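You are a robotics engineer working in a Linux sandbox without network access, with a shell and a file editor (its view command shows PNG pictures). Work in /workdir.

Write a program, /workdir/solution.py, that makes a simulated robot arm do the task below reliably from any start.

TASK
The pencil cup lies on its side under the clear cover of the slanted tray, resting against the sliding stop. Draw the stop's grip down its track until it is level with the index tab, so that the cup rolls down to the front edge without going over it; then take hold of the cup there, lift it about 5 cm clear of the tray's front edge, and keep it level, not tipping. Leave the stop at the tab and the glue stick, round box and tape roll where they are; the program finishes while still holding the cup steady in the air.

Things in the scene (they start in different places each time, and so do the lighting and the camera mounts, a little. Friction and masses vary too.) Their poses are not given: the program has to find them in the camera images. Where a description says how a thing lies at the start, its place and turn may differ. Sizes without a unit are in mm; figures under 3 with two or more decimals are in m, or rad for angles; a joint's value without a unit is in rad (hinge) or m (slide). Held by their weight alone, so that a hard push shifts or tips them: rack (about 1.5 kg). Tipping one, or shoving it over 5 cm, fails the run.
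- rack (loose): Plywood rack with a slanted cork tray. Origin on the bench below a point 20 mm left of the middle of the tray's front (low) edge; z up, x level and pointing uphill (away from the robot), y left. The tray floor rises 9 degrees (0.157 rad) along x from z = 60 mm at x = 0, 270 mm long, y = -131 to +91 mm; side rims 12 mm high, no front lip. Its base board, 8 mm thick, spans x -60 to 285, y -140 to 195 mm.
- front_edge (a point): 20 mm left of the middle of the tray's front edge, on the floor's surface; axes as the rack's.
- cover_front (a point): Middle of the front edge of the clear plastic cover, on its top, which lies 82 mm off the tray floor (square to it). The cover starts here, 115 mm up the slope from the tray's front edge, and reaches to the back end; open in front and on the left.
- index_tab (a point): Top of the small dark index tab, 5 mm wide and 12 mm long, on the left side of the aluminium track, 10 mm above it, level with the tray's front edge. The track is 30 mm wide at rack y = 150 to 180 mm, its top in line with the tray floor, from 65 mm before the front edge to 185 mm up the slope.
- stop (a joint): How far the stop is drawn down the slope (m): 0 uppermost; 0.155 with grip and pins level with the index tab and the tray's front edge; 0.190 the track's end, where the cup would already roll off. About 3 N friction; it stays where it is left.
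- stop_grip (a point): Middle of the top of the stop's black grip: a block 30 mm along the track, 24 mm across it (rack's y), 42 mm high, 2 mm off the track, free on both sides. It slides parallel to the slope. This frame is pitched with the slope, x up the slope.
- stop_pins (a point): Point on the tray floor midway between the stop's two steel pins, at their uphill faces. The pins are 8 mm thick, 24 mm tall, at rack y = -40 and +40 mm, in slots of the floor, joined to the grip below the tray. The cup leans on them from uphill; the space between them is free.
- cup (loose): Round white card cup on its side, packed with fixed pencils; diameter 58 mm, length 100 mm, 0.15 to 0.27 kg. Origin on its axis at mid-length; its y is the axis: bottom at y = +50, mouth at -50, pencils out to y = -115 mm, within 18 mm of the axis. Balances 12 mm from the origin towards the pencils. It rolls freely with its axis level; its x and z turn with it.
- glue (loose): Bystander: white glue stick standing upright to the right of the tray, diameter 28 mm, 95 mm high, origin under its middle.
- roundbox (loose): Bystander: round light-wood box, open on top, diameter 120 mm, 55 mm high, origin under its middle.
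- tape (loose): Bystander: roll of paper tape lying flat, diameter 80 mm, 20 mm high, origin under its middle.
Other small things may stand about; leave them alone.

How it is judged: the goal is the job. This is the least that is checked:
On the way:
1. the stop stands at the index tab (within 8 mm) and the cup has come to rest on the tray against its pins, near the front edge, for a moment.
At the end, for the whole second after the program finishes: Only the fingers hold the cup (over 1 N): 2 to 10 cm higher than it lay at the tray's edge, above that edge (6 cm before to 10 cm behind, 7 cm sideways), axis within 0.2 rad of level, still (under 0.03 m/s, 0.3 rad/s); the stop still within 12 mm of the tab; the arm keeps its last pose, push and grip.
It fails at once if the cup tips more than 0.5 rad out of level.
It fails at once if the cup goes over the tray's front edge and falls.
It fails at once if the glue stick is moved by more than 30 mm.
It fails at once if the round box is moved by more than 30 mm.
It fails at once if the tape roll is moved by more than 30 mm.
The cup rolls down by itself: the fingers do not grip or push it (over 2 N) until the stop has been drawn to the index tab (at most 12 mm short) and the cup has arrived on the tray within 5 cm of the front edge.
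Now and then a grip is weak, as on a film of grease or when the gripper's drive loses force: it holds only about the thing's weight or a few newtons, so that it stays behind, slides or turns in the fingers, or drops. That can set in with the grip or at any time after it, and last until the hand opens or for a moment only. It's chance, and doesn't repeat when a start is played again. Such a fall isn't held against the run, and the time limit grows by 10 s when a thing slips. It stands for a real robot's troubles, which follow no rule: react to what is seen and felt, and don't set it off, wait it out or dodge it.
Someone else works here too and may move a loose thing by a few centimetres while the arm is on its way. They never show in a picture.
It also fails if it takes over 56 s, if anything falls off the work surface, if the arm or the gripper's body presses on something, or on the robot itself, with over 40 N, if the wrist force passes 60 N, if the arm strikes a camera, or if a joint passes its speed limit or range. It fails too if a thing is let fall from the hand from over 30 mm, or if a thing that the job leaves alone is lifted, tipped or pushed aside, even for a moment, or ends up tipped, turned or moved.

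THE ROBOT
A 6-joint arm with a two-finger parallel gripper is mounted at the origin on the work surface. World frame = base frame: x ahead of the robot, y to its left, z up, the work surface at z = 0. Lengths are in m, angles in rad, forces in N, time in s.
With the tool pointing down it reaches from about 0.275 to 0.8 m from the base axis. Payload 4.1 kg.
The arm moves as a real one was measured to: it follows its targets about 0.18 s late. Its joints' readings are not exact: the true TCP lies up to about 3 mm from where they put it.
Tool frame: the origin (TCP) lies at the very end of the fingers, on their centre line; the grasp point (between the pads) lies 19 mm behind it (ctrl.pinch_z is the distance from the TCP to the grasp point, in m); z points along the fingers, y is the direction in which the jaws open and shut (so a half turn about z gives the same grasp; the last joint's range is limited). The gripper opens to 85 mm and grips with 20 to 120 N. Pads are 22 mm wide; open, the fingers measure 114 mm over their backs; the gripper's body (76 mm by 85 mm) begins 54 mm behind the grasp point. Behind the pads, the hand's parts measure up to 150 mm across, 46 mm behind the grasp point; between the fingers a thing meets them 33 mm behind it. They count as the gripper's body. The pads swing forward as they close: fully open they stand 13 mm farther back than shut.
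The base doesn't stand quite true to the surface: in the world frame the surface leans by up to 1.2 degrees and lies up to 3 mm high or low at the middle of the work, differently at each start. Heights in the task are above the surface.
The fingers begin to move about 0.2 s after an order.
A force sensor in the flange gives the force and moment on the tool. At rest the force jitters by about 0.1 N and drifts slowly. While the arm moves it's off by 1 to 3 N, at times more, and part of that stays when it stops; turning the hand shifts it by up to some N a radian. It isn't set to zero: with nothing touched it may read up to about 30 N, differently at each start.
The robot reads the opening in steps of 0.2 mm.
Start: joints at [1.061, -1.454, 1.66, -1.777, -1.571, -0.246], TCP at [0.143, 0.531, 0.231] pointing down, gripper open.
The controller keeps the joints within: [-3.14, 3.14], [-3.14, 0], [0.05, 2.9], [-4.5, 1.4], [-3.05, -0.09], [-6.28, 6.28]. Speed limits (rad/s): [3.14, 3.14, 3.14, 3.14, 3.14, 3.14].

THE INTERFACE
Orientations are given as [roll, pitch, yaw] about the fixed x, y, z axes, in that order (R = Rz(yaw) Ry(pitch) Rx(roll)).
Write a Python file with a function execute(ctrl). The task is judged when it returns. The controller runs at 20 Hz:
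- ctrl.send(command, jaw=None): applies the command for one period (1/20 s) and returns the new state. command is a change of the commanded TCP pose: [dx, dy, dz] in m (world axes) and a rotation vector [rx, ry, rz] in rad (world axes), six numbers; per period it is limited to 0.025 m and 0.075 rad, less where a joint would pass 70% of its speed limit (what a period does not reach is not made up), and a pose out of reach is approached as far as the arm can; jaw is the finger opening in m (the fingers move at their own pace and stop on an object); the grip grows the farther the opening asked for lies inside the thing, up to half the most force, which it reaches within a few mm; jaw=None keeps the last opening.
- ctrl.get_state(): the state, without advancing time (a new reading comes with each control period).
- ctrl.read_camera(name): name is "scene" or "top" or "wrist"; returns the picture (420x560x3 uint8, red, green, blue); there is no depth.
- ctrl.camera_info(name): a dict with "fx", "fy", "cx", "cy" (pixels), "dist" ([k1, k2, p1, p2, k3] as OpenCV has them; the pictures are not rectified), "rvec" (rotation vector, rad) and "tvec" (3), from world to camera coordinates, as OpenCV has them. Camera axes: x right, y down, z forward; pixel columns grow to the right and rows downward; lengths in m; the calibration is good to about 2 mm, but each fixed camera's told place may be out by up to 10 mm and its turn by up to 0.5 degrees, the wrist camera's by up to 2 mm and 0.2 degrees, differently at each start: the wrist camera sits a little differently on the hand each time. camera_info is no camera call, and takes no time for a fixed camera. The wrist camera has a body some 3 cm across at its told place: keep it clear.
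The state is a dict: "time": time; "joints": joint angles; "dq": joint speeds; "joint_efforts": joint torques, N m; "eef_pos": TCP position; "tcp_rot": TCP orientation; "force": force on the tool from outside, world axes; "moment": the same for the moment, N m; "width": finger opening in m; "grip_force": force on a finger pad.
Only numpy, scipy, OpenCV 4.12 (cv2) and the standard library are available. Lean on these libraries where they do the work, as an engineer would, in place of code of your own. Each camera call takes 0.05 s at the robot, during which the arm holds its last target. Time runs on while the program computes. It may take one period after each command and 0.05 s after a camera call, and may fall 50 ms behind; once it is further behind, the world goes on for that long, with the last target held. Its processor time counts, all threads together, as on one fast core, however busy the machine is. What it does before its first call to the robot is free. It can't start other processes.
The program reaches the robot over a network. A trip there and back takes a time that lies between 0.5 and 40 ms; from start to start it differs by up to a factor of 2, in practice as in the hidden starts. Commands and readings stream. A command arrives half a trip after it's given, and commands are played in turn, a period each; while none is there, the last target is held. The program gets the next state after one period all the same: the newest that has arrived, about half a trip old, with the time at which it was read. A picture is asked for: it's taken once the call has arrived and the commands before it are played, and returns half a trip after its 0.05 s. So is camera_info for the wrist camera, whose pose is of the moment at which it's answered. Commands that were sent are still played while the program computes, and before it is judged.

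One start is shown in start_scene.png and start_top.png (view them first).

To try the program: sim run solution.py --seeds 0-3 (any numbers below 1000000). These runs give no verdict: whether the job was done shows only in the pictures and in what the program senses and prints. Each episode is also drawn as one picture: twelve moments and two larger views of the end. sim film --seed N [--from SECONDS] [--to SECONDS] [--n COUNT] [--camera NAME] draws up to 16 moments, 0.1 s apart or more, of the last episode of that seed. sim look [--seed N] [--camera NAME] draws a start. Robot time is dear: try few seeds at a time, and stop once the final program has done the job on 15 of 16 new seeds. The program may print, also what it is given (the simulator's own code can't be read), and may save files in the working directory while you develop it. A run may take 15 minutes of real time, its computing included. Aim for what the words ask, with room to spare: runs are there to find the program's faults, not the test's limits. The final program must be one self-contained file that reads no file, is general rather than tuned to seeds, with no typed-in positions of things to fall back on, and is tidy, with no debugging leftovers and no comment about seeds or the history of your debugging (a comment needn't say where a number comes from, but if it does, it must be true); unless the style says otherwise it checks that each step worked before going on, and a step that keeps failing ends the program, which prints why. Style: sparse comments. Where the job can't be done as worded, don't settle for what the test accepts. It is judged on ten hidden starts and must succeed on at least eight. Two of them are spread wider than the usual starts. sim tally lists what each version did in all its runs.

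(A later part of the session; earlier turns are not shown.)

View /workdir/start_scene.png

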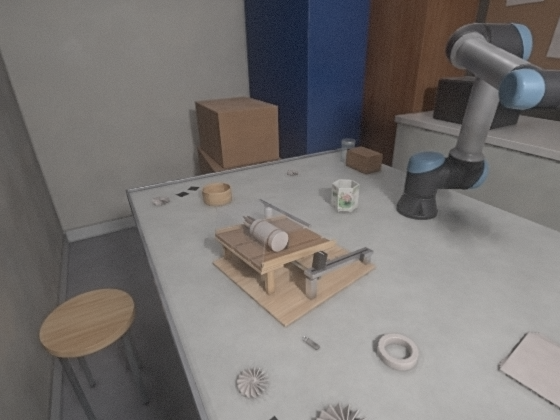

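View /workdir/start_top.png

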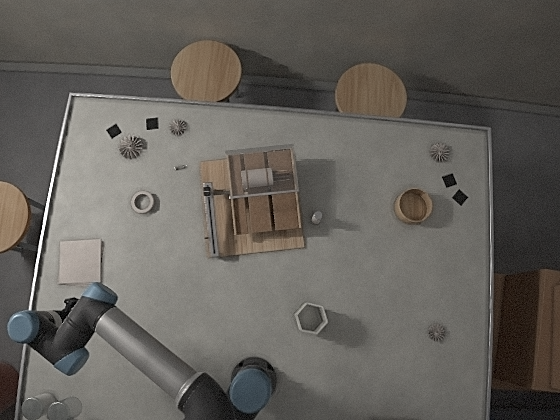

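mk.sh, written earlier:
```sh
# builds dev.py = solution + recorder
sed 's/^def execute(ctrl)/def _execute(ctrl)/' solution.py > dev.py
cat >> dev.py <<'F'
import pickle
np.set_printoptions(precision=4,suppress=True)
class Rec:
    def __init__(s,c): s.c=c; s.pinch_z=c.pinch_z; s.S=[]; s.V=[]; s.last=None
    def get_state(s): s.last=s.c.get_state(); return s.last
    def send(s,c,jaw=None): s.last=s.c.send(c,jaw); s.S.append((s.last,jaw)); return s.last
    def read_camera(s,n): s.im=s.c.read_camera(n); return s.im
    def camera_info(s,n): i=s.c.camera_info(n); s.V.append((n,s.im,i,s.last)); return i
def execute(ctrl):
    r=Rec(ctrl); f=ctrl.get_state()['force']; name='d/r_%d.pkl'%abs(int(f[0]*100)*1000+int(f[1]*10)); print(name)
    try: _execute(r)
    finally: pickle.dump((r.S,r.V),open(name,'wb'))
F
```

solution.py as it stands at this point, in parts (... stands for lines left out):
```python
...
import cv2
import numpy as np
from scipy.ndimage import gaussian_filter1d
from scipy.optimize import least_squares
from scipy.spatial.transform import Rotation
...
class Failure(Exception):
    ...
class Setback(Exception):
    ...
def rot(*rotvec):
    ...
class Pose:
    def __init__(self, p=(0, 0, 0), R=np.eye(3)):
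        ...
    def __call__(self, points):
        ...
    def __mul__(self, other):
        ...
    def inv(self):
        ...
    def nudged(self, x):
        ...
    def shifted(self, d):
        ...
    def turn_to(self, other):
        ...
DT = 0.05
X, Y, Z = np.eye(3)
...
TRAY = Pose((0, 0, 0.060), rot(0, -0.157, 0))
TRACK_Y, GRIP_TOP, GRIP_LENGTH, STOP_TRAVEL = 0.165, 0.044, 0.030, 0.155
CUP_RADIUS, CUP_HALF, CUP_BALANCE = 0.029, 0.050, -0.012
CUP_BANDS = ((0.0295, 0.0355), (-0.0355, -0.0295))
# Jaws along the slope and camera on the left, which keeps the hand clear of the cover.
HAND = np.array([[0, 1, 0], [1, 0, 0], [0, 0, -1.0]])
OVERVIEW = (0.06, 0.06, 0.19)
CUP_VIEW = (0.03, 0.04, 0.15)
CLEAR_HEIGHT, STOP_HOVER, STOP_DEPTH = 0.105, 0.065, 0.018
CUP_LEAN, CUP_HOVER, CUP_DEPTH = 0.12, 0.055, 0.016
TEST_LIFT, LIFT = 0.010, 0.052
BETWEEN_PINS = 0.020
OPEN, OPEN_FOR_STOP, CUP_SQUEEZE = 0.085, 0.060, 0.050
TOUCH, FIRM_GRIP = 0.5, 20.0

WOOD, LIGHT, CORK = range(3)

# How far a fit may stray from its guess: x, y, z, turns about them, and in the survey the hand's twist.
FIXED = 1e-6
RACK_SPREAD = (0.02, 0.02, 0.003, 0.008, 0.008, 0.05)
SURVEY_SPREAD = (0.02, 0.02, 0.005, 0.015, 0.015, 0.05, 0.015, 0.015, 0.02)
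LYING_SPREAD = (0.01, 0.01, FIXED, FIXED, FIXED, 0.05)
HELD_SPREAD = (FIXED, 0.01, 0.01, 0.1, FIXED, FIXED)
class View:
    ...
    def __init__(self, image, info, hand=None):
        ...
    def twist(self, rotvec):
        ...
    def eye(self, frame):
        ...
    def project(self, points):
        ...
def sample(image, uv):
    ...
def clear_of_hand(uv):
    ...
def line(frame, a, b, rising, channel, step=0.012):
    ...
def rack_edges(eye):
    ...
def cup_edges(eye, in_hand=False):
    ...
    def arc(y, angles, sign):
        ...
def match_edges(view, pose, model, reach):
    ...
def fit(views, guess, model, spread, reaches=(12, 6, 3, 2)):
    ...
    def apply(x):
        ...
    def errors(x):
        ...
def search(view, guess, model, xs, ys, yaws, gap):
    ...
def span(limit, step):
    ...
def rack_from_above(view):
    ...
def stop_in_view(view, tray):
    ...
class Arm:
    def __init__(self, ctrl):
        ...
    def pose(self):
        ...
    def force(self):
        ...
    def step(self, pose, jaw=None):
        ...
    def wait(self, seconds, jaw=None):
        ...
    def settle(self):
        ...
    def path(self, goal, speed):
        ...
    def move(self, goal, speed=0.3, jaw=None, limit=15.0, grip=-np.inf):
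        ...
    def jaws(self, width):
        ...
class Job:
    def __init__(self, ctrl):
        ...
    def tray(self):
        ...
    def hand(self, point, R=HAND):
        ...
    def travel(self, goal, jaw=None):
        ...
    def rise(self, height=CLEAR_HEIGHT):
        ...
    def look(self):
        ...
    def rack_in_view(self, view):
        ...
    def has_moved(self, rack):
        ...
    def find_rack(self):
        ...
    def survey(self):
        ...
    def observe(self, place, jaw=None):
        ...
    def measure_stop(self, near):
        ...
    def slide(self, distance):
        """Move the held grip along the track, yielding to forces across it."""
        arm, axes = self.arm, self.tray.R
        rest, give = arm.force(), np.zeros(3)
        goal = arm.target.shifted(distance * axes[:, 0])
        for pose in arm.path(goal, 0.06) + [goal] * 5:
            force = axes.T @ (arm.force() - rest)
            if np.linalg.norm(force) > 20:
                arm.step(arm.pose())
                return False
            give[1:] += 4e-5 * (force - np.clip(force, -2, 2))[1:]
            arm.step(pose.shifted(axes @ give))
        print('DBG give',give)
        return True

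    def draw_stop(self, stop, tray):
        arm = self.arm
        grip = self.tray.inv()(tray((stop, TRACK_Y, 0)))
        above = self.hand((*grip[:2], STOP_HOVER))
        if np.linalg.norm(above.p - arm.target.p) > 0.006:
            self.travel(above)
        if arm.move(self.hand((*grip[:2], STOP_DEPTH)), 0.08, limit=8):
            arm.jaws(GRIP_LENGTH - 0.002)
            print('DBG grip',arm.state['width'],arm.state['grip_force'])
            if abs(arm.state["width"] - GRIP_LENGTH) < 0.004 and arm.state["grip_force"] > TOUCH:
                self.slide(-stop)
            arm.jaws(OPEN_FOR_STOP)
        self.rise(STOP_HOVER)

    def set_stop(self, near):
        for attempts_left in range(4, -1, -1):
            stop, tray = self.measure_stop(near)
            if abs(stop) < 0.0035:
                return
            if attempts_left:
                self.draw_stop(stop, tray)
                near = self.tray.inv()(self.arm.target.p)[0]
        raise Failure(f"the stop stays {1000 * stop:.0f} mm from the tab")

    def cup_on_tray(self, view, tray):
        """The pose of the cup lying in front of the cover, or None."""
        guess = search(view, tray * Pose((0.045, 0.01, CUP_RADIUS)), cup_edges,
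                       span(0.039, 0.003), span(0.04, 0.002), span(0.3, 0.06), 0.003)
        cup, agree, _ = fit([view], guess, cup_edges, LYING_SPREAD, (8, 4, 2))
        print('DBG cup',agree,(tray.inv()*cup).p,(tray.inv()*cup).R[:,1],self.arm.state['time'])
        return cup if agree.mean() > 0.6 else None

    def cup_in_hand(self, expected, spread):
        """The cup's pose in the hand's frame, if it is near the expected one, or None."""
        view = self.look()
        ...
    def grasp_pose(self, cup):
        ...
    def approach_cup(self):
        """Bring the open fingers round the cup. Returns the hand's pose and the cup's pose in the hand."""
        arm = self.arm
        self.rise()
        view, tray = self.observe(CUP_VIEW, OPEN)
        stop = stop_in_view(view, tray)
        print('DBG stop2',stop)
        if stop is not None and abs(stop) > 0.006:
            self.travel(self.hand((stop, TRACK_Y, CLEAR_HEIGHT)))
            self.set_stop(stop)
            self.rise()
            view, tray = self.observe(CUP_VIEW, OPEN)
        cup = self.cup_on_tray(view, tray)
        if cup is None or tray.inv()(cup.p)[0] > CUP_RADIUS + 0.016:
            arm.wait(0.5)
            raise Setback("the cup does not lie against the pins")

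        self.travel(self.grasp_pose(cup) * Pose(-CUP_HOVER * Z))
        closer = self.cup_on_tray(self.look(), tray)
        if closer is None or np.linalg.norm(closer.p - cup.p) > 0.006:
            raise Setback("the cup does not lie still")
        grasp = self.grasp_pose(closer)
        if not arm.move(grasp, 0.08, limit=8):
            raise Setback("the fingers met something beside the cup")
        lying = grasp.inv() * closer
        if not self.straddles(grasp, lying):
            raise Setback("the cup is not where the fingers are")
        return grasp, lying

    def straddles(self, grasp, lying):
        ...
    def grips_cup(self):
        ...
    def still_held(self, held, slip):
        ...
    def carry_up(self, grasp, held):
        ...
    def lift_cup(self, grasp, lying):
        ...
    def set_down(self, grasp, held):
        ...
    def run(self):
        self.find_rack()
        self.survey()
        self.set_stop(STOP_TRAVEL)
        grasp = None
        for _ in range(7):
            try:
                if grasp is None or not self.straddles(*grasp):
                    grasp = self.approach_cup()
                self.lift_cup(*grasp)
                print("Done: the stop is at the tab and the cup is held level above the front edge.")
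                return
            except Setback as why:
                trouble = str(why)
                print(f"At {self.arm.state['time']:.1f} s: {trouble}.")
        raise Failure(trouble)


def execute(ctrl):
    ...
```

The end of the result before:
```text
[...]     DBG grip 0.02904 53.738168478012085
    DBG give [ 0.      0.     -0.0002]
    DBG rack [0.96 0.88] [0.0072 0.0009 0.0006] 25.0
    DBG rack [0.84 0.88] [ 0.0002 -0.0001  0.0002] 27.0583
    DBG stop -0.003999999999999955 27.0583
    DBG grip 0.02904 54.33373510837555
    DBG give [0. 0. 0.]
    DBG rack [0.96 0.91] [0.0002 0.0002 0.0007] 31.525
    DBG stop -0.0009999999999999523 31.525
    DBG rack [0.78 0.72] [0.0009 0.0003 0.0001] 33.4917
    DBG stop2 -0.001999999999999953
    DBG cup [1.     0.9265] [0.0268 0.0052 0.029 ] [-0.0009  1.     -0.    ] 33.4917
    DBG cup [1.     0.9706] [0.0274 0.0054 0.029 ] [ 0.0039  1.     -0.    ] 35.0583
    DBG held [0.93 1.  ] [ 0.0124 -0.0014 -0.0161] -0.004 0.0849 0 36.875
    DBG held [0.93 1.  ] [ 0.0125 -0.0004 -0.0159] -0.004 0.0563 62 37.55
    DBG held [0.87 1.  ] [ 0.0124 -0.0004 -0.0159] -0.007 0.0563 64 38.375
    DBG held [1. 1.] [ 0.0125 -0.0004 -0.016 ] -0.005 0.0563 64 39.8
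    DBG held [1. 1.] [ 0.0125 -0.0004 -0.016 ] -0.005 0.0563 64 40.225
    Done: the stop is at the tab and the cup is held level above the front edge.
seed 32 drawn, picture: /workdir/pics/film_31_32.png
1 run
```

```bash
cd /workdir; python3 - <<'E'
s=open('solution.py').read()
s=''.join(l for l in s.splitlines(True) if 'DBG' not in l)
def rep(a,b):
    global s
    assert s.count(a)==1,a
    s=s.replace(a,b)
rep("def draw_stop(self, stop, tray):","def draw_stop(self, stop, tray, aim):")
rep("self.slide(-stop)","self.slide(aim - stop)")
i=s.index("    def set_stop"); j=s.index("    def cup_on_tray")
s=s[:i]+'''    def set_stop(self, near):
        stop, tray = self.measure_stop(near)
        aim = 0.0
        for _ in range(4):
            if abs(stop) < STOP_TOLERANCE:
                break
            self.draw_stop(stop, tray, aim)
            stop, tray = self.measure_stop(self.tray.inv()(self.arm.target.p)[0])
            # A small miss comes from the camera's offset on the hand and would repeat.
            if abs(stop) < 0.008:
                aim = np.clip(aim - stop / 2, -0.003, 0.003)
        if abs(stop) >= STOP_TOLERANCE:
            raise Failure(f"the stop stays {1000 * stop:.1f} mm from the tab")
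        print(f"At {self.arm.state['time']:.1f} s: the stop is {1000 * stop:+.1f} mm from the tab.")

'''+s[j:]
rep("BETWEEN_PINS = 0.020\n","BETWEEN_PINS, STOP_TOLERANCE = 0.020, 0.0037\n")
rep("tray.inv()(cup.p)[0] > CUP_RADIUS + 0.016","abs(tray.inv()(cup.p)[0] - CUP_RADIUS) > 0.010")
rep("""                arm.step(arm.pose())
                return False
            give""","""                arm.step(arm.pose())
                return
            give""")
rep("""            arm.step(pose.shifted(axes @ give))
        return True
""","""            arm.step(pose.shifted(axes @ give))
""")
rep('yielding to forces across it."""','yielding to forces across it; give up if it jams."""')
rep('''print("Done: the stop is at the tab and the cup is held level above the front edge.")''','''print(f"At {self.arm.state['time']:.1f} s: done, the cup is held level above the front edge.")''')
open('solution.py','w').write(s)
E
sed -n '1,75p;250,600p' solution.py; awk 'length>120' solution.py
```

```text
"""Draw the rack's stop to the index tab, then lift the pencil cup off the tray's front edge."""
import cv2
import numpy as np
from scipy.ndimage import gaussian_filter1d
from scipy.optimize import least_squares
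from scipy.spatial.transform import Rotation

cv2.setNumThreads(1)


class Failure(Exception):
    """Ends the program."""


class Setback(Exception):
    """Worth another try."""


def rot(*rotvec):
    return cv2.Rodrigues(np.array(rotvec, float))[0]


class Pose:
    def __init__(self, p=(0, 0, 0), R=np.eye(3)):
        self.p, self.R = np.array(p, float), np.array(R, float)

    def __call__(self, points):
        return np.asarray(points, float) @ self.R.T + self.p

    def __mul__(self, other):
        return Pose(self(other.p), self.R @ other.R)

    def inv(self):
        return Pose(-self.R.T @ self.p, self.R.T)

    def nudged(self, x):
        return self * Pose(x[:3], rot(*x[3:6]))

    def shifted(self, d):
        return Pose(self.p + d, self.R)

    def turn_to(self, other):
        return Rotation.from_matrix(other.R @ self.R.T).as_rotvec()


DT = 0.05
X, Y, Z = np.eye(3)

# Tray frame: origin on the front edge, x up the slope, z square to the floor.
TRAY = Pose((0, 0, 0.060), rot(0, -0.157, 0))
TRACK_Y, GRIP_TOP, GRIP_LENGTH, STOP_TRAVEL = 0.165, 0.044, 0.030, 0.155
CUP_RADIUS, CUP_HALF, CUP_BALANCE = 0.029, 0.050, -0.012
CUP_BANDS = ((0.0295, 0.0355), (-0.0355, -0.0295))

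# Jaws along the slope and camera on the left, which keeps the hand clear of the cover.
HAND = np.array([[0, 1, 0], [1, 0, 0], [0, 0, -1.0]])
OVERVIEW = (0.06, 0.06, 0.19)
CUP_VIEW = (0.03, 0.04, 0.15)
CLEAR_HEIGHT, STOP_HOVER, STOP_DEPTH = 0.105, 0.065, 0.018
CUP_LEAN, CUP_HOVER, CUP_DEPTH = 0.12, 0.055, 0.016
TEST_LIFT, LIFT = 0.010, 0.052
BETWEEN_PINS, STOP_TOLERANCE = 0.020, 0.0037
OPEN, OPEN_FOR_STOP, CUP_SQUEEZE = 0.085, 0.060, 0.050
TOUCH, FIRM_GRIP = 0.5, 20.0

WOOD, LIGHT, CORK = range(3)

# How far a fit may stray from its guess: x, y, z, turns about them, and in the survey the hand's twist.
FIXED = 1e-6
RACK_SPREAD = (0.02, 0.02, 0.003, 0.008, 0.008, 0.05)
SURVEY_SPREAD = (0.02, 0.02, 0.005, 0.015, 0.015, 0.05, 0.015, 0.015, 0.02)
LYING_SPREAD = (0.01, 0.01, FIXED, FIXED, FIXED, 0.05)
HELD_SPREAD = (FIXED, 0.01, 0.01, 0.1, FIXED, FIXED)


    wood = np.clip((wood - np.median(wood) - 0.16) / 0.32, 0, 1)
    gx, gy = np.meshgrid(np.arange(0.05, 1.05, cell), np.arange(-0.7, 0.7, cell), indexing="ij")
    ground = sample(wood, view.project(np.dstack([gx, gy, np.full_like(gx, 0.02)])))
    u, v = np.meshgrid(span(0.26, cell), span(0.26, cell), indexing="ij")
    best_score, best = 0.0, None
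    for yaw in span(0.78, 0.03):
        c, s = np.cos(yaw), np.sin(yaw)
        out = np.maximum(abs(c * u + s * v) - half[0], abs(c * v - s * u) - half[1])
        inner, outer = (out < 0) & (out > -0.05), (out > 0) & (out < 0.03)
        score = cv2.matchTemplate(ground, inner.astype(np.float32) - outer, cv2.TM_CCORR) / inner.sum()
        if score.max() > best_score:
            at = tuple(np.add(np.unravel_index(score.argmax(), score.shape), len(u) // 2))
            best_score, best = score.max(), Pose((gx[at], gy[at], 0), rot(0, 0, yaw)) * Pose(-middle)
    return best if best_score > 0.3 else None


def stop_in_view(view, tray):
    """Distance of the grip's white centre line up the slope from the tab, or None."""
    xs = np.arange(-0.055, STOP_TRAVEL + 0.022, 0.0005)
    gx, gy = np.meshgrid(xs, TRACK_Y + span(0.006, 0.001), indexing="ij")
    uv = view.project(tray(np.dstack([gx, gy, np.full_like(gx, GRIP_TOP)])))
    strip = sample(view.channels, uv)
    light, wood = np.median(strip[..., LIGHT], axis=1), strip[..., WOOD].mean(1)
    index = np.arange(22, len(xs) - 22)
    flanks = index[:, None] + np.r_[-22:-5, 6:23]
    score = gaussian_filter1d(light, 1)[index] - light[flanks].max(1) - np.maximum(wood[flanks].mean(1) - 0.3, 0)
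    score[light[flanks].min(1) <= 0] = 0
    return xs[index[score.argmax()]] if score.max() > 0.15 else None


class Arm:
    def __init__(self, ctrl):
        self.ctrl = ctrl
        self.state = ctrl.get_state()
        self.target = self.pose()
        self.forces = [self.state["force"]]

    def pose(self):
        return Pose(self.state["eef_pos"], Rotation.from_euler("xyz", self.state["tcp_rot"]).as_matrix())

    def force(self):
        return np.mean(self.forces[-3:], axis=0)

    def step(self, pose, jaw=None):
        self.state = self.ctrl.send(np.r_[pose.p - self.target.p, self.target.turn_to(pose)], jaw)
        self.target = pose
        self.forces.append(self.state["force"])

    def wait(self, seconds, jaw=None):
        for _ in range(round(seconds / DT)):
            self.step(self.target, jaw)

    def settle(self):
        for _ in range(16):
            self.step(self.target)
            if np.linalg.norm(self.state["eef_pos"] - self.target.p) < 0.002 and abs(self.state["dq"]).max() < 0.007:
                return
        # The controller drops motion that it cannot make, so count on from where the arm is.
        self.target = self.pose()

    def path(self, goal, speed):
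        start, turn = self.target, self.target.turn_to(goal)
        seconds = 1.5 * max(np.linalg.norm(goal.p - start.p) / speed, np.linalg.norm(turn) / 0.9, 0.2)
        u = np.linspace(0, 1, int(seconds / DT) + 2)[1:]
        return [Pose(start.p + s * (goal.p - start.p), rot(*(s * turn)) @ start.R) for s in u * u * (3 - 2 * u)]

    def move(self, goal, speed=0.3, jaw=None, limit=15.0, grip=-np.inf):
        """Move in a line; stop and return False on meeting over limit newtons or if the grip falls below grip."""
        if np.linalg.norm(goal.p - self.target.p) < 3e-4 and np.linalg.norm(self.target.turn_to(goal)) < 2e-3:
            return True
        rest = self.force()
        for pose in self.path(goal, speed) + [goal] * 4:
            self.step(pose, jaw)
            if np.linalg.norm(self.state["force"] - rest) > limit or self.state["grip_force"] < grip:
                self.step(self.pose())
                return False
        return True

    def jaws(self, width):
        """Order an opening and wait until the fingers have stopped."""
        self.wait(0.35, width)
        for _ in range(30):
            before = self.state["width"]
            self.wait(0.1)
            if abs(self.state["width"] - before) < 3e-4:
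                break


class Job:
    def __init__(self, ctrl):
        self.ctrl, self.arm = ctrl, Arm(ctrl)
        self.rack, self.twist = None, np.zeros(3)

    @property
    def tray(self):
        return self.rack * TRAY

    def hand(self, point, R=HAND):
        return self.tray * Pose(point, R @ rot(*self.twist).T)

    def travel(self, goal, jaw=None):
        if not self.arm.move(goal, jaw=jaw):
            raise Failure("the hand met something in what should be free space")

    def rise(self, height=CLEAR_HEIGHT):
        below = height - self.tray.inv()(self.arm.target.p)[2]
        if below > 0.005:
            self.travel(self.arm.target.shifted(below * self.tray.R[:, 2]))

    def look(self):
        self.arm.settle()
        view = View(self.ctrl.read_camera("wrist"), self.ctrl.camera_info("wrist"), self.arm.pose())
        view.twist(self.twist)
        return view

    def rack_in_view(self, view):
        """The rack's pose according to one wrist picture, or None."""
        found = search(view, self.rack, rack_edges, span(0.07, 0.007), span(0.07, 0.007), span(0.21, 0.035), 0.006)
        rack, agree, _ = max(fit([view], self.rack, rack_edges, RACK_SPREAD, (6, 3, 2)),
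                             fit([view], found, rack_edges, RACK_SPREAD), key=lambda result: result[1].min())
        return rack if agree.min() > 0.5 else None

    def has_moved(self, rack):
        change = self.rack.inv() * rack
        return np.hypot(*change.p[:2]) > 0.007 or abs(change.R[1, 0]) > 0.03

    def find_rack(self):
        for _ in range(3):
            self.rack = rack_from_above(View(self.ctrl.read_camera("top"), self.ctrl.camera_info("top")))
            if self.rack is not None:
                return
        raise Failure("the top camera does not show the rack")

    def survey(self):
        """Fit the rack and the hand's twist to pictures from three places."""
        for _ in range(4):
            views = []
            for place in (OVERVIEW, (0, TRACK_Y, CLEAR_HEIGHT), (STOP_TRAVEL, TRACK_Y, CLEAR_HEIGHT)):
                self.rise()
                self.travel(self.hand(place))
                view = self.look()
                rack = self.rack_in_view(view)
                if rack is None:
                    break
                moved = views and self.has_moved(rack)
                self.rack = rack
                if moved:
                    break
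                views.append(view)
            else:
                rack, agree, twist = fit(views, self.rack, rack_edges, SURVEY_SPREAD, (8, 4, 2))
                if agree.min() > 0.7:
                    self.rack, self.twist = rack, twist
                    return
        raise Failure("the wrist camera gives no steady fix on the rack")

    def observe(self, place, jaw=None):
        """Look from a place over the rack, following the rack if it has been shifted.

        Returns the picture and the tray's pose in it.
        """
        for _ in range(4):
            self.travel(self.hand(place), jaw)
            view = self.look()
            rack = self.rack_in_view(view)
            if rack is None:
                self.survey()
            elif self.has_moved(rack):
                change = self.rack.inv() * rack
                self.rack = self.rack.nudged([*change.p[:2], 0, 0, 0, np.arcsin(change.R[1, 0])])
            else:
                return view, rack * TRAY
            self.rise()
            self.travel(self.hand((*place[:2], max(place[2], CLEAR_HEIGHT))))
        raise Failure("the rack does not stay in place")

    def measure_stop(self, near):
        view, tray = self.observe((near, TRACK_Y, STOP_HOVER), OPEN_FOR_STOP)
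        stop = stop_in_view(view, tray)
        if stop is None:
            view, tray = self.observe((STOP_TRAVEL / 2, TRACK_Y, CLEAR_HEIGHT))
            stop = stop_in_view(view, tray)
        if stop is None:
            raise Failure("the stop's grip is not to be seen")
        return stop, tray

    def slide(self, distance):
        """Move the held grip along the track, yielding to forces across it; give up if it jams."""
        arm, axes = self.arm, self.tray.R
        rest, give = arm.force(), np.zeros(3)
        goal = arm.target.shifted(distance * axes[:, 0])
        for pose in arm.path(goal, 0.06) + [goal] * 5:
            force = axes.T @ (arm.force() - rest)
            if np.linalg.norm(force) > 20:
                arm.step(arm.pose())
                return
            give[1:] += 4e-5 * (force - np.clip(force, -2, 2))[1:]
            arm.step(pose.shifted(axes @ give))

    def draw_stop(self, stop, tray, aim):
        arm = self.arm
        grip = self.tray.inv()(tray((stop, TRACK_Y, 0)))
        above = self.hand((*grip[:2], STOP_HOVER))
        if np.linalg.norm(above.p - arm.target.p) > 0.006:
            self.travel(above)
        if arm.move(self.hand((*grip[:2], STOP_DEPTH)), 0.08, limit=8):
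            arm.jaws(GRIP_LENGTH - 0.002)
            if abs(arm.state["width"] - GRIP_LENGTH) < 0.004 and arm.state["grip_force"] > TOUCH:
                self.slide(aim - stop)
            arm.jaws(OPEN_FOR_STOP)
        self.rise(STOP_HOVER)

    def set_stop(self, near):
        stop, tray = self.measure_stop(near)
        aim = 0.0
        for _ in range(4):
            if abs(stop) < STOP_TOLERANCE:
                break
            self.draw_stop(stop, tray, aim)
            stop, tray = self.measure_stop(self.tray.inv()(self.arm.target.p)[0])
            # A small miss comes from the camera's offset on the hand and would repeat.
            if abs(stop) < 0.008:
                aim = np.clip(aim - stop / 2, -0.003, 0.003)
        if abs(stop) >= STOP_TOLERANCE:
            raise Failure(f"the stop stays {1000 * stop:.1f} mm from the tab")
        print(f"At {self.arm.state['time']:.1f} s: the stop is {1000 * stop:+.1f} mm from the tab.")

    def cup_on_tray(self, view, tray):
        """The pose of the cup lying in front of the cover, or None."""
        guess = search(view, tray * Pose((0.045, 0.01, CUP_RADIUS)), cup_edges,
                       span(0.039, 0.003), span(0.04, 0.002), span(0.3, 0.06), 0.003)
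        cup, agree, _ = fit([view], guess, cup_edges, LYING_SPREAD, (8, 4, 2))
        return cup if agree.mean() > 0.6 else None

    def cup_in_hand(self, expected, spread):
        """The cup's pose in the hand's frame, if it is near the expected one, or None."""
        view = self.look()
        cup, agree, _ = fit([view], view.hand * expected, lambda eye: cup_edges(eye, in_hand=True),
                            spread, (18, 10, 5, 3, 2))
        return view.hand.inv() * cup if agree.mean() > 0.6 else None

    def grasp_pose(self, cup):
        """Across the cup's balance point, leaning away from the cover, one finger between the pins."""
        cup = self.tray.inv() * cup
        axis = cup.R[:, 1]
        along = np.clip(cup(CUP_BALANCE * Y)[1], -BETWEEN_PINS, BETWEEN_PINS) - cup.p[1]
        R = rot(0, 0, np.arctan2(-axis[0], axis[1])) @ rot(0, -CUP_LEAN, 0) @ HAND
        # Slightly uphill, so that closing does not press the cup into the pins.
        return self.hand(cup(along * Y) + 0.0015 * X + CUP_DEPTH * R[:, 2], R)

    def approach_cup(self):
        """Bring the open fingers round the cup. Returns the hand's pose and the cup's pose in the hand."""
        arm = self.arm
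        self.rise()
        view, tray = self.observe(CUP_VIEW, OPEN)
        stop = stop_in_view(view, tray)
        if stop is not None and abs(stop) > 0.006:
            self.travel(self.hand((stop, TRACK_Y, CLEAR_HEIGHT)))
            self.set_stop(stop)
            self.rise()
            view, tray = self.observe(CUP_VIEW, OPEN)
        cup = self.cup_on_tray(view, tray)
        if cup is None or abs(tray.inv()(cup.p)[0] - CUP_RADIUS) > 0.010:
            arm.wait(0.5)
            raise Setback("the cup does not lie against the pins")

        self.travel(self.grasp_pose(cup) * Pose(-CUP_HOVER * Z))
        closer = self.cup_on_tray(self.look(), tray)
        if closer is None or np.linalg.norm(closer.p - cup.p) > 0.006:
            raise Setback("the cup does not lie still")
        grasp = self.grasp_pose(closer)
        if not arm.move(grasp, 0.08, limit=8):
            raise Setback("the fingers met something beside the cup")
        lying = grasp.inv() * closer
        if not self.straddles(grasp, lying):
            raise Setback("the cup is not where the fingers are")
        return grasp, lying

    def straddles(self, grasp, lying):
        """Finish a short way to the grasp pose and check that the cup lies there as it was measured."""
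        if np.linalg.norm(self.arm.target.p - grasp.p) > 0.016 or not self.arm.move(grasp, 0.04, limit=8):
            return False
        seen = self.cup_in_hand(lying, LYING_SPREAD)
        return seen is not None and np.linalg.norm(seen.p - lying.p) < 0.0035

    def grips_cup(self):
        state = self.arm.state
        return abs(state["width"] - 2 * CUP_RADIUS) < 0.005 and state["grip_force"] > FIRM_GRIP

    def still_held(self, held, slip):
        """The cup's pose in the hand if it is gripped, level and within slip of held, or None."""
        now = self.cup_in_hand(held, HELD_SPREAD)
        if now is None or not self.grips_cup() or np.linalg.norm(now.p - held.p) > slip:
            return None
        return now if abs((self.arm.pose() * now).R[2, 1]) < 0.1 else None

    def carry_up(self, grasp, held):
        """Lift in two stages and check the hold; a little uphill too, so that a dropped cup lands behind the pins."""
        for height, uphill, speed in ((TEST_LIFT, 0.002, 0.04), (LIFT, 0.006, 0.07)):
            goal = grasp.shifted(height * Z + uphill * self.rack.R[:, 0])
            if not self.arm.move(goal, speed, limit=25, grip=FIRM_GRIP):
                return False
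            now = self.still_held(held, 0.0055)
            if now is None:
                return False
        self.arm.wait(0.3)
        return self.still_held(now, 0.0015) is not None

    def lift_cup(self, grasp, lying):
        self.arm.jaws(CUP_SQUEEZE)
        held = self.cup_in_hand(lying, LYING_SPREAD)
        if held is None or not self.grips_cup():
            self.arm.jaws(OPEN)
            raise Setback("the fingers have no firm hold on the cup")
        if not self.carry_up(grasp, held):
            self.set_down(grasp, held)
            raise Setback("the grip on the cup weakened or slipped")

    def set_down(self, grasp, held):
        """Lower the cup on to the tray, if it is still in the fingers, and let go."""
        arm, normal = self.arm, self.tray.R[:, 2]
        now = self.cup_in_hand(held, HELD_SPREAD)
        if arm.state["grip_force"] > TOUCH:
            if now is None:
                most, least = 0.020, 0.0
            else:
                ends = np.outer((-CUP_HALF, CUP_HALF), Y)
                sunk = max(((grasp * held)(ends) - (grasp * now)(ends)) @ normal)
                most, least = max(sunk, 0) + 0.003, max(sunk, 0)
            height = max((arm.target.p - grasp.p) @ normal, 0)
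            back = grasp.shifted(0.001 * self.tray.R[:, 0])
            if arm.move(back.shifted(min(most, height) * normal), 0.08, limit=8, grip=TOUCH):
                arm.move(back.shifted(min(least, height) * normal), 0.015, limit=6, grip=TOUCH)
        arm.jaws(OPEN)

    def run(self):
        self.find_rack()
        self.survey()
        self.set_stop(STOP_TRAVEL)
        grasp = None
        for _ in range(7):
            try:
                if grasp is None or not self.straddles(*grasp):
                    grasp = self.approach_cup()
                self.lift_cup(*grasp)
                print(f"At {self.arm.state['time']:.1f} s: done, the cup is held level above the front edge.")
                return
            except Setback as why:
                trouble = str(why)
                print(f"At {self.arm.state['time']:.1f} s: {trouble}.")
        raise Failure(trouble)
```

```bash
cd /workdir; python3 - <<'E'
s=open('solution.py').read()
a='''            if arm.move(back.shifted(min(most, height) * normal), 0.08, limit=8, grip=TOUCH):
                arm.move(back.shifted(min(least, height) * normal), 0.015, limit=6, grip=TOUCH)
'''
b='''            for level, speed in ((most, 0.08), (least, 0.015)):
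                arm.move(back.shifted(min(level, height) * normal), speed, limit=7, grip=TOUCH)
'''
assert a in s; open('solution.py','w').write(s.replace(a,b))
E
cat > t9.py <<'E'
exec(open('t6.py').read().split('for f in')[0])
import inspect
src=inspect.getsource(stop_in_view).replace("return xs[index[score.argmax()]] if score.max() > 0.15 else None","return '%.2f/%.2f'%(score.max(),score[abs(index-index[score.argmax()])>10].max())"); exec(src)
src=inspect.getsource(rack_from_above).replace("return best if best_score > 0.3 else None","return best,best_score"); exec(src)
for f in sorted(glob.glob('d/r_*')):
    St,V=pickle.load(open(f,'rb')); vs=[mk(e) for e in V[:7]]
    J=Job.__new__(Job); J.arm=A; J.rack,sc=rack_from_above(vs[0]); J.rack=J.rack_in_view(vs[1])
    print('%.2f'%sc,[stop_in_view(v,J.rack_in_view(v)*TRAY) for v in vs[3:7]])
E
python3 t9.py
```

```text
0.73 ['1.43/0.00', '1.35/0.00', '1.37/0.00', '1.14/0.17']
0.70 ['1.15/0.00', '1.11/0.00', '1.08/0.00', '0.74/0.11']
0.68 ['1.00/0.09', '1.06/0.00', '1.10/0.00', '1.10/0.15']
0.73 ['0.96/0.00', '0.75/0.00', '0.75/0.01', '1.12/0.14']
0.67 ['1.15/0.02', '1.08/0.00', '1.04/0.00', '1.24/0.11']
0.65 ['1.16/0.01', '1.10/0.00', '1.14/0.04', '1.05/0.13']
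0.69 ['1.13/0.06', '1.07/0.00', '0.99/0.00', '0.99/0.17']
0.64 ['1.08/0.01', '0.93/0.00', '0.97/0.00', '1.07/0.10']
0.69 ['0.98/0.09', '0.82/0.00', '0.81/0.00', '1.05/0.17']
0.73 ['0.98/0.04', '1.01/0.03', '0.98/0.17', '0.77/0.11']
0.73 ['1.27/0.06', '1.25/0.00', '1.21/0.01', '1.10/0.14']
0.67 ['1.04/0.01', '1.02/0.00', '1.11/0.00', '0.92/0.12']
0.73 ['0.98/0.00', '0.91/0.00', '0.93/0.00', '1.17/0.15']
0.71 ['1.11/0.00', '1.05/0.00', '1.01/0.05', '0.99/0.13']
0.70 ['1.07/0.00', '1.02/0.00', '0.99/0.00', '1.08/0.11']
0.72 ['1.21/0.00', '1.36/0.00', '1.21/0.09', '1.29/0.20']
0.66 ['1.08/0.19', '1.05/0.00', '1.10/0.05', '1.00/0.14']
```

```bash
cd /workdir; sed -i 's/score.max() > 0.15 else None/score.max() > 0.4 else None/' solution.py; sim run solution.py --seeds 100-107 | grep -v -E "printed|drawn"; sim run solution.py --seeds 108-115 | grep -v -E "printed|drawn"; ls pics | tail -30
```

```text
seed 100: ran (25.67 s, 1.21 s of it while the program computed)
  peaks (forces smoothed over 0.04 s; joint_speed as a share of its limit): {'wrist_N': 7.77, 'joint_speed': 0.33}
    At 16.0 s: the stop is -0.5 mm from the tab.
    At 24.3 s: done, the cup is held level above the front edge.
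seed 101: ran (25.29 s, 1.56 s of it while the program computed)
  peaks (forces smoothed over 0.04 s; joint_speed as a share of its limit): {'wrist_N': 6.65, 'joint_speed': 0.33}
    At 15.4 s: the stop is +0.5 mm from the tab.
    At 23.9 s: done, the cup is held level above the front edge.
seed 102: ran (25.27 s, 1.4 s of it while the program computed)
  peaks (forces smoothed over 0.04 s; joint_speed as a share of its limit): {'wrist_N': 6.46, 'joint_speed': 0.33}
    At 15.5 s: the stop is -0.5 mm from the tab.
    At 23.9 s: done, the cup is held level above the front edge.
seed 103: ran (25.67 s, 1.51 s of it while the program computed)
  peaks (forces smoothed over 0.04 s; joint_speed as a share of its limit): {'wrist_N': 6.73, 'joint_speed': 0.3}
    At 16.1 s: the stop is +1.0 mm from the tab.
    At 24.3 s: done, the cup is held level above the front edge.
seed 104: ran (25.5 s, 1.45 s of it while the program computed)
  peaks (forces smoothed over 0.04 s; joint_speed as a share of its limit): {'wrist_N': 5.97, 'joint_speed': 0.32}
    At 15.4 s: the stop is -0.5 mm from the tab.
    At 24.1 s: done, the cup is held level above the front edge.
seed 105: ran (25.02 s, 1.61 s of it while the program computed)
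  peaks (forces smoothed over 0.04 s; joint_speed as a share of its limit): {'wrist_N': 7.07, 'joint_speed': 0.32}
    At 14.8 s: the stop is +1.0 mm from the tab.
    At 23.6 s: done, the cup is held level above the front edge.
seed 106: ran (25.67 s, 1.36 s of it while the program computed)
  peaks (forces smoothed over 0.04 s; joint_speed as a share of its limit): {'wrist_N': 6.79, 'joint_speed': 0.32}
    At 16.0 s: the stop is +0.5 mm from the tab.
    At 24.3 s: done, the cup is held level above the front edge.
seed 107: ran (24.75 s, 1.34 s of it while the program computed)
  peaks (forces smoothed over 0.04 s; joint_speed as a share of its limit): {'wrist_N': 7.11, 'joint_speed': 0.31}
    At 15.2 s: the stop is +0.5 mm from the tab.
    At 23.4 s: done, the cup is held level above the front edge.
8 run
seed 108: ran (25.45 s, 1.32 s of it while the program computed)
  peaks (forces smoothed over 0.04 s; joint_speed as a share of its limit): {'wrist_N': 6.14, 'joint_speed': 0.32}
    At 15.7 s: the stop is -0.5 mm from the tab.
    At 24.1 s: done, the cup is held level above the front edge.
seed 109: ran (25.19 s, 1.32 s of it while the program computed)
  peaks (forces smoothed over 0.04 s; joint_speed as a share of its limit): {'wrist_N': 7.6, 'joint_speed': 0.3}
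    At 15.4 s: the stop is +1.5 mm from the tab.
    At 23.8 s: done, the cup is held level above the front edge.
seed 110: ran (27.77 s, 1.36 s of it while the program computed)
  peaks (forces smoothed over 0.04 s; joint_speed as a share of its limit): {'wrist_N': 7.96, 'joint_speed': 0.3}
    At 15.2 s: the stop is +0.0 mm from the tab.
    At 22.4 s: the grip on the cup weakened or slipped.
    At 26.4 s: done, the cup is held level above the front edge.
seed 111: ran (25.28 s, 1.23 s of it while the program computed)
  peaks (forces smoothed over 0.04 s; joint_speed as a share of its limit): {'wrist_N': 7.07, 'joint_speed': 0.31}
    At 15.6 s: the stop is +0.5 mm from the tab.
    At 23.9 s: done, the cup is held level above the front edge.
seed 112: ran (24.67 s, 1.27 s of it while the program computed)
  peaks (forces smoothed over 0.04 s; joint_speed as a share of its limit): {'wrist_N': 7.05, 'joint_speed': 0.34}
    At 14.9 s: the stop is +1.5 mm from the tab.
    At 23.3 s: done, the cup is held level above the front edge.
seed 113: ran (27.61 s, 1.14 s of it while the program computed)
  peaks (forces smoothed over 0.04 s; joint_speed as a share of its limit): {'wrist_N': 6.4, 'joint_speed': 0.3}
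    At 15.4 s: the stop is +0.0 mm from the tab.
    At 22.4 s: the grip on the cup weakened or slipped.
    At 26.2 s: done, the cup is held level above the front edge.
seed 114: ran (25.73 s, 1.27 s of it while the program computed)
  peaks (forces smoothed over 0.04 s; joint_speed as a share of its limit): {'wrist_N': 6.44, 'joint_speed': 0.33}
    At 15.9 s: the stop is +0.0 mm from the tab.
    At 24.3 s: done, the cup is held level above the front edge.
seed 115: ran (25.37 s, 1.27 s of it while the program computed)
  peaks (forces smoothed over 0.04 s; joint_speed as a share of its limit): {'wrist_N': 6.43, 'joint_speed': 0.3}
    At 15.7 s: the stop is -0.5 mm from the tab.
    At 24.0 s: done, the cup is held level above the front edge.
8 run
film_31_32.png
film_39_100.png
film_39_101.png
film_39_102.png
film_39_103.png
film_39_104.png
film_39_105.png
film_39_106.png
film_39_107.png
film_47_108.png
film_47_109.png
film_47_110.png
film_47_111.png
film_47_112.png
film_47_113.png
film_47_114.png
film_47_115.png
look_1.png
look_10.png
look_11.png
look_12.png
look_13.png
look_2.png
look_3.png
look_4.png
look_5.png
look_6.png
look_7.png
look_8.png
look_9.png
```

```bash
cd /workdir; python3 - <<'E'
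import cv2,glob,numpy as np
F=sorted(glob.glob('pics/film_39_*')+glob.glob('pics/film_47_*')); o=[]
for f in F:
    im=cv2.imread(f); a=cv2.resize(im[675:,:600],(280,210)); b=cv2.resize(im[450+50:450+190,900+70:900+210],(210,210),interpolation=cv2.INTER_CUBIC)
    t=np.hstack([a,b]); cv2.putText(t,f[-7:-4],(200,20),0,.6,(0,255,255),2); o.append(t)
cv2.imwrite('z.png',np.vstack([np.hstack(o[i:i+4]) for i in range(0,16,4)]))
E
sim film --seed 110 --from 20 --to 27.5 --n 16 --camera wrist; sim film --seed 113 --from 20 --to 27.5 --n 16 --camera wrist; sim tally
```

View /workdir/z.png

View /workdir/pics/film_47_110.png

```text
picture: /workdir/pics/part_0_110.png
picture: /workdir/pics/part_1_113.png
version 1, p0.py: 8 runs, on seeds 0-7; peak wrist force 0 N, highest fall 0 mm, largest shift of a thing to be left alone 0 mm
version 2, p1.py: 3 runs, on seeds 1-3; peak wrist force 2 N, highest fall 0 mm, largest shift of a thing to be left alone 0 mm
version 3, dev.py: 1 runs, on seeds 1; peak wrist force 9 N, highest fall 0 mm, largest shift of a thing to be left alone 0 mm
version 4, dev.py: 6 runs, on seeds 10-15; peak wrist force 10 N, highest fall 0 mm, largest shift of a thing to be left alone 0 mm
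version 5, dev.py: 10 runs, on seeds 20-29; peak wrist force 10 N, highest fall 0 mm, largest shift of a thing to be left alone 0 mm
version 6, inj_drop.py: 1 runs, on seeds 27; peak wrist force 7 N, highest fall 27 mm, largest shift of a thing to be left alone 0 mm
version 7, inj_behind.py: 1 runs, on seeds 31; peak wrist force 6 N, highest fall 0 mm, largest shift of a thing to be left alone 0 mm
version 8, inj_shift.py: 1 runs, on seeds 32; peak wrist force 8 N, highest fall 0 mm, largest shift of a thing to be left alone 0 mm
version 9, solution.py as it stands: 16 runs, on seeds 100-115; peak wrist force 8 N, highest fall 0 mm, largest shift of a thing to be left alone 0 mm
```

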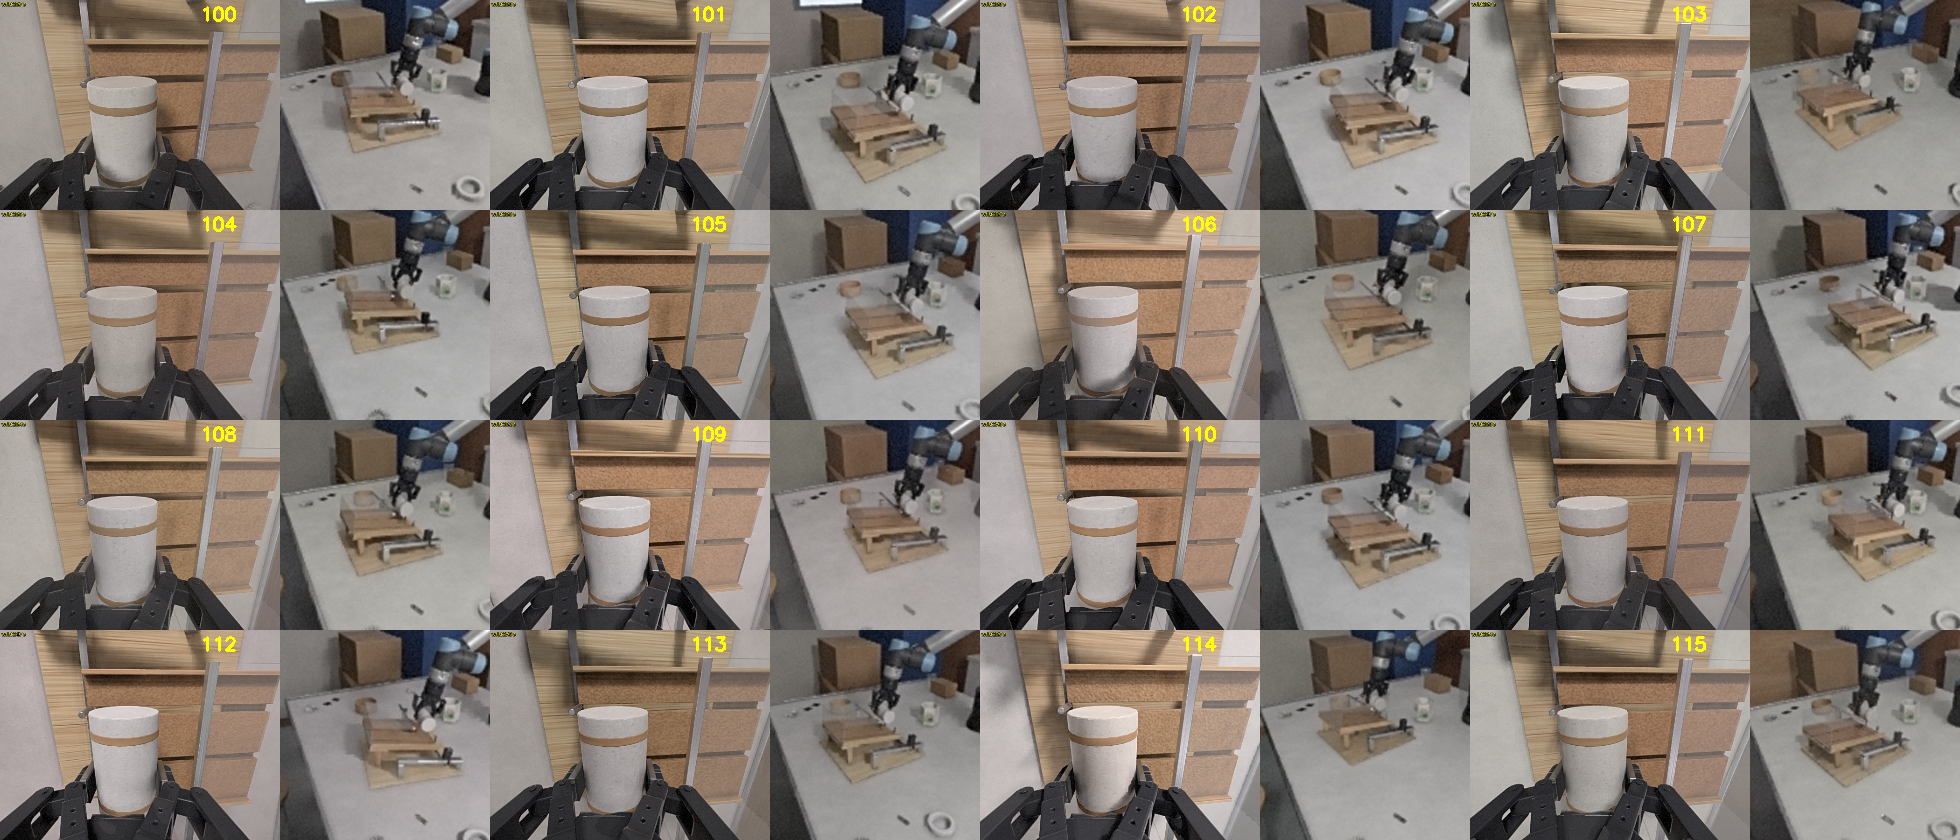

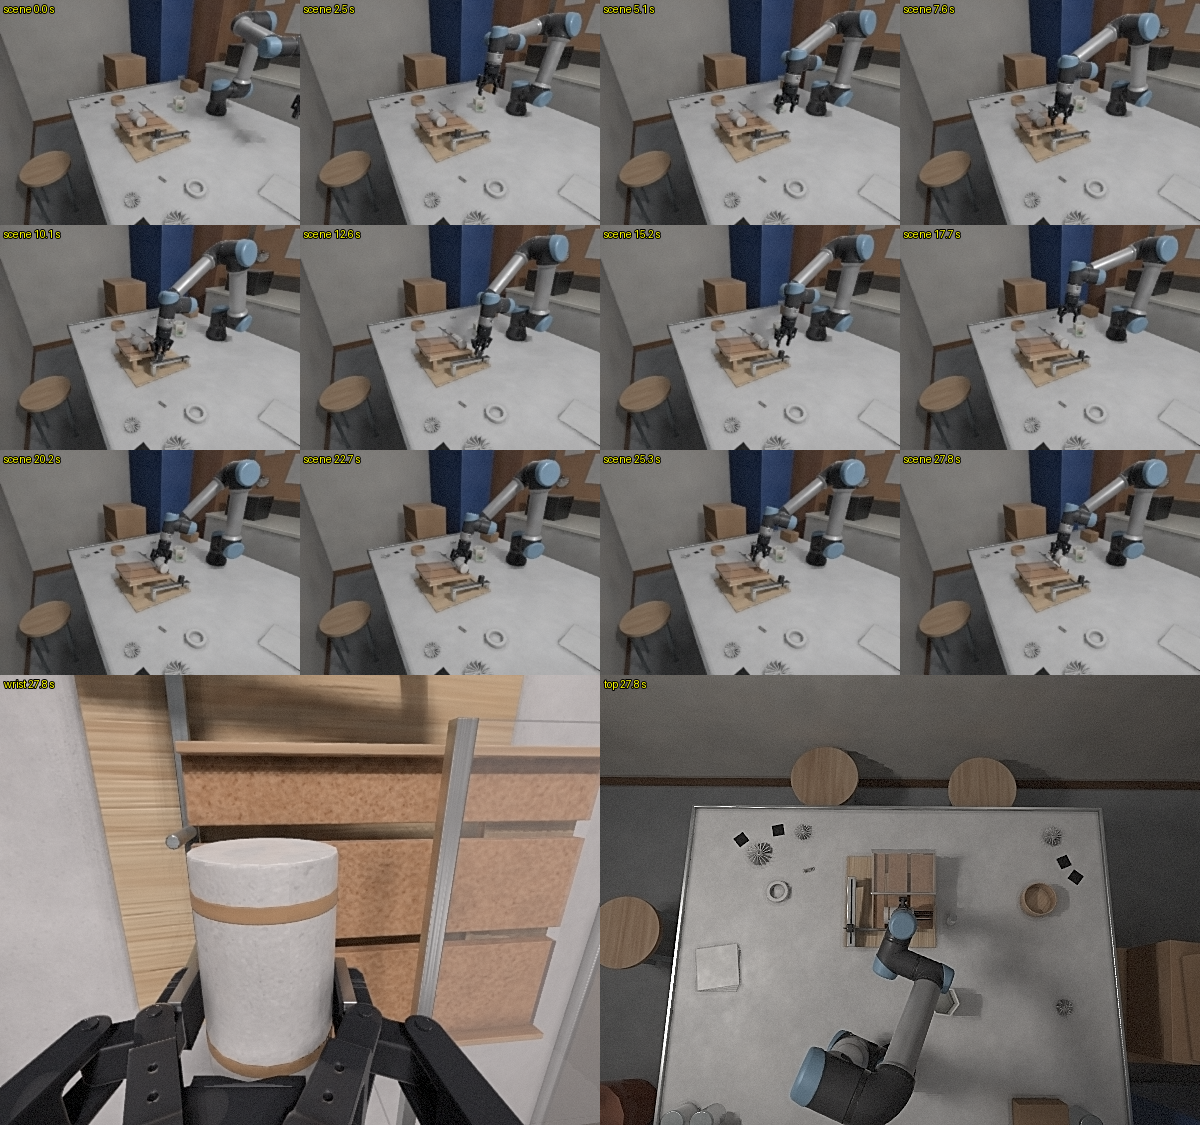

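View /workdir/pics/part_0_110.png

View /workdir/pics/part_1_113.png

```bash
cd /workdir; mkdir -p scratch; mv d base.py vis*.py t?.py p?.py inj* dev.py mk.sh show.py o.txt z*.png scratch/; rm -rf __pycache__; grep -n -i -E "DBG|seed|open\(|pickle" solution.py; ls
```

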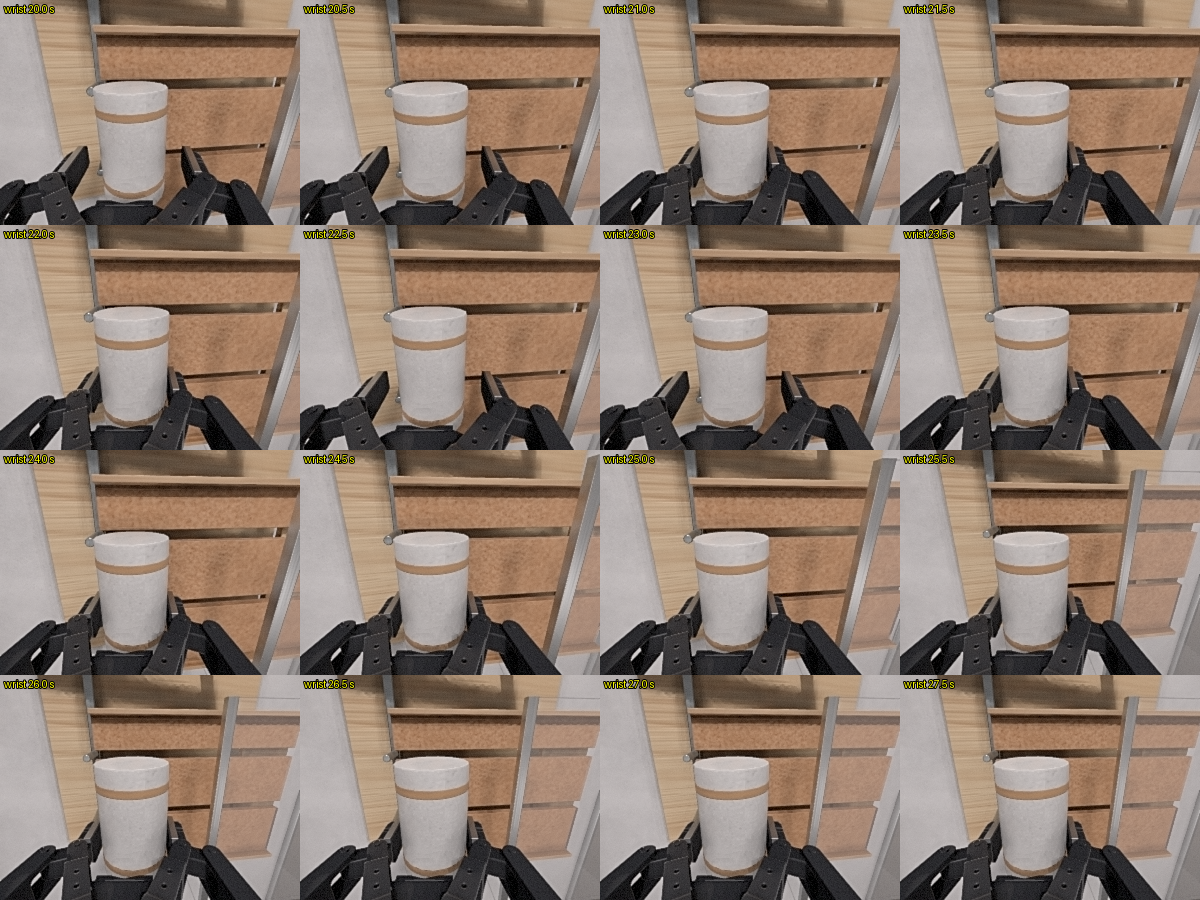

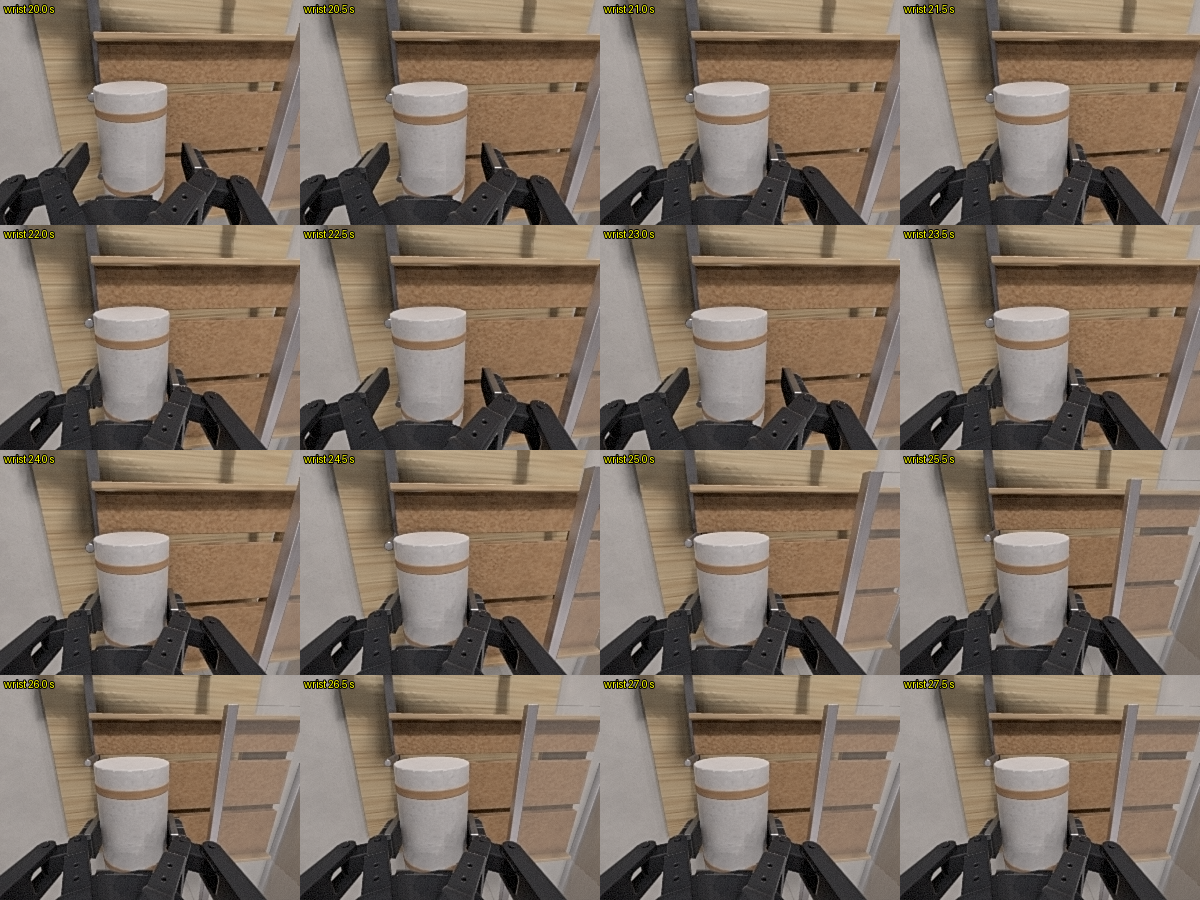

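```text
pics
scratch
solution.py
start_scene.png
start_top.png
```

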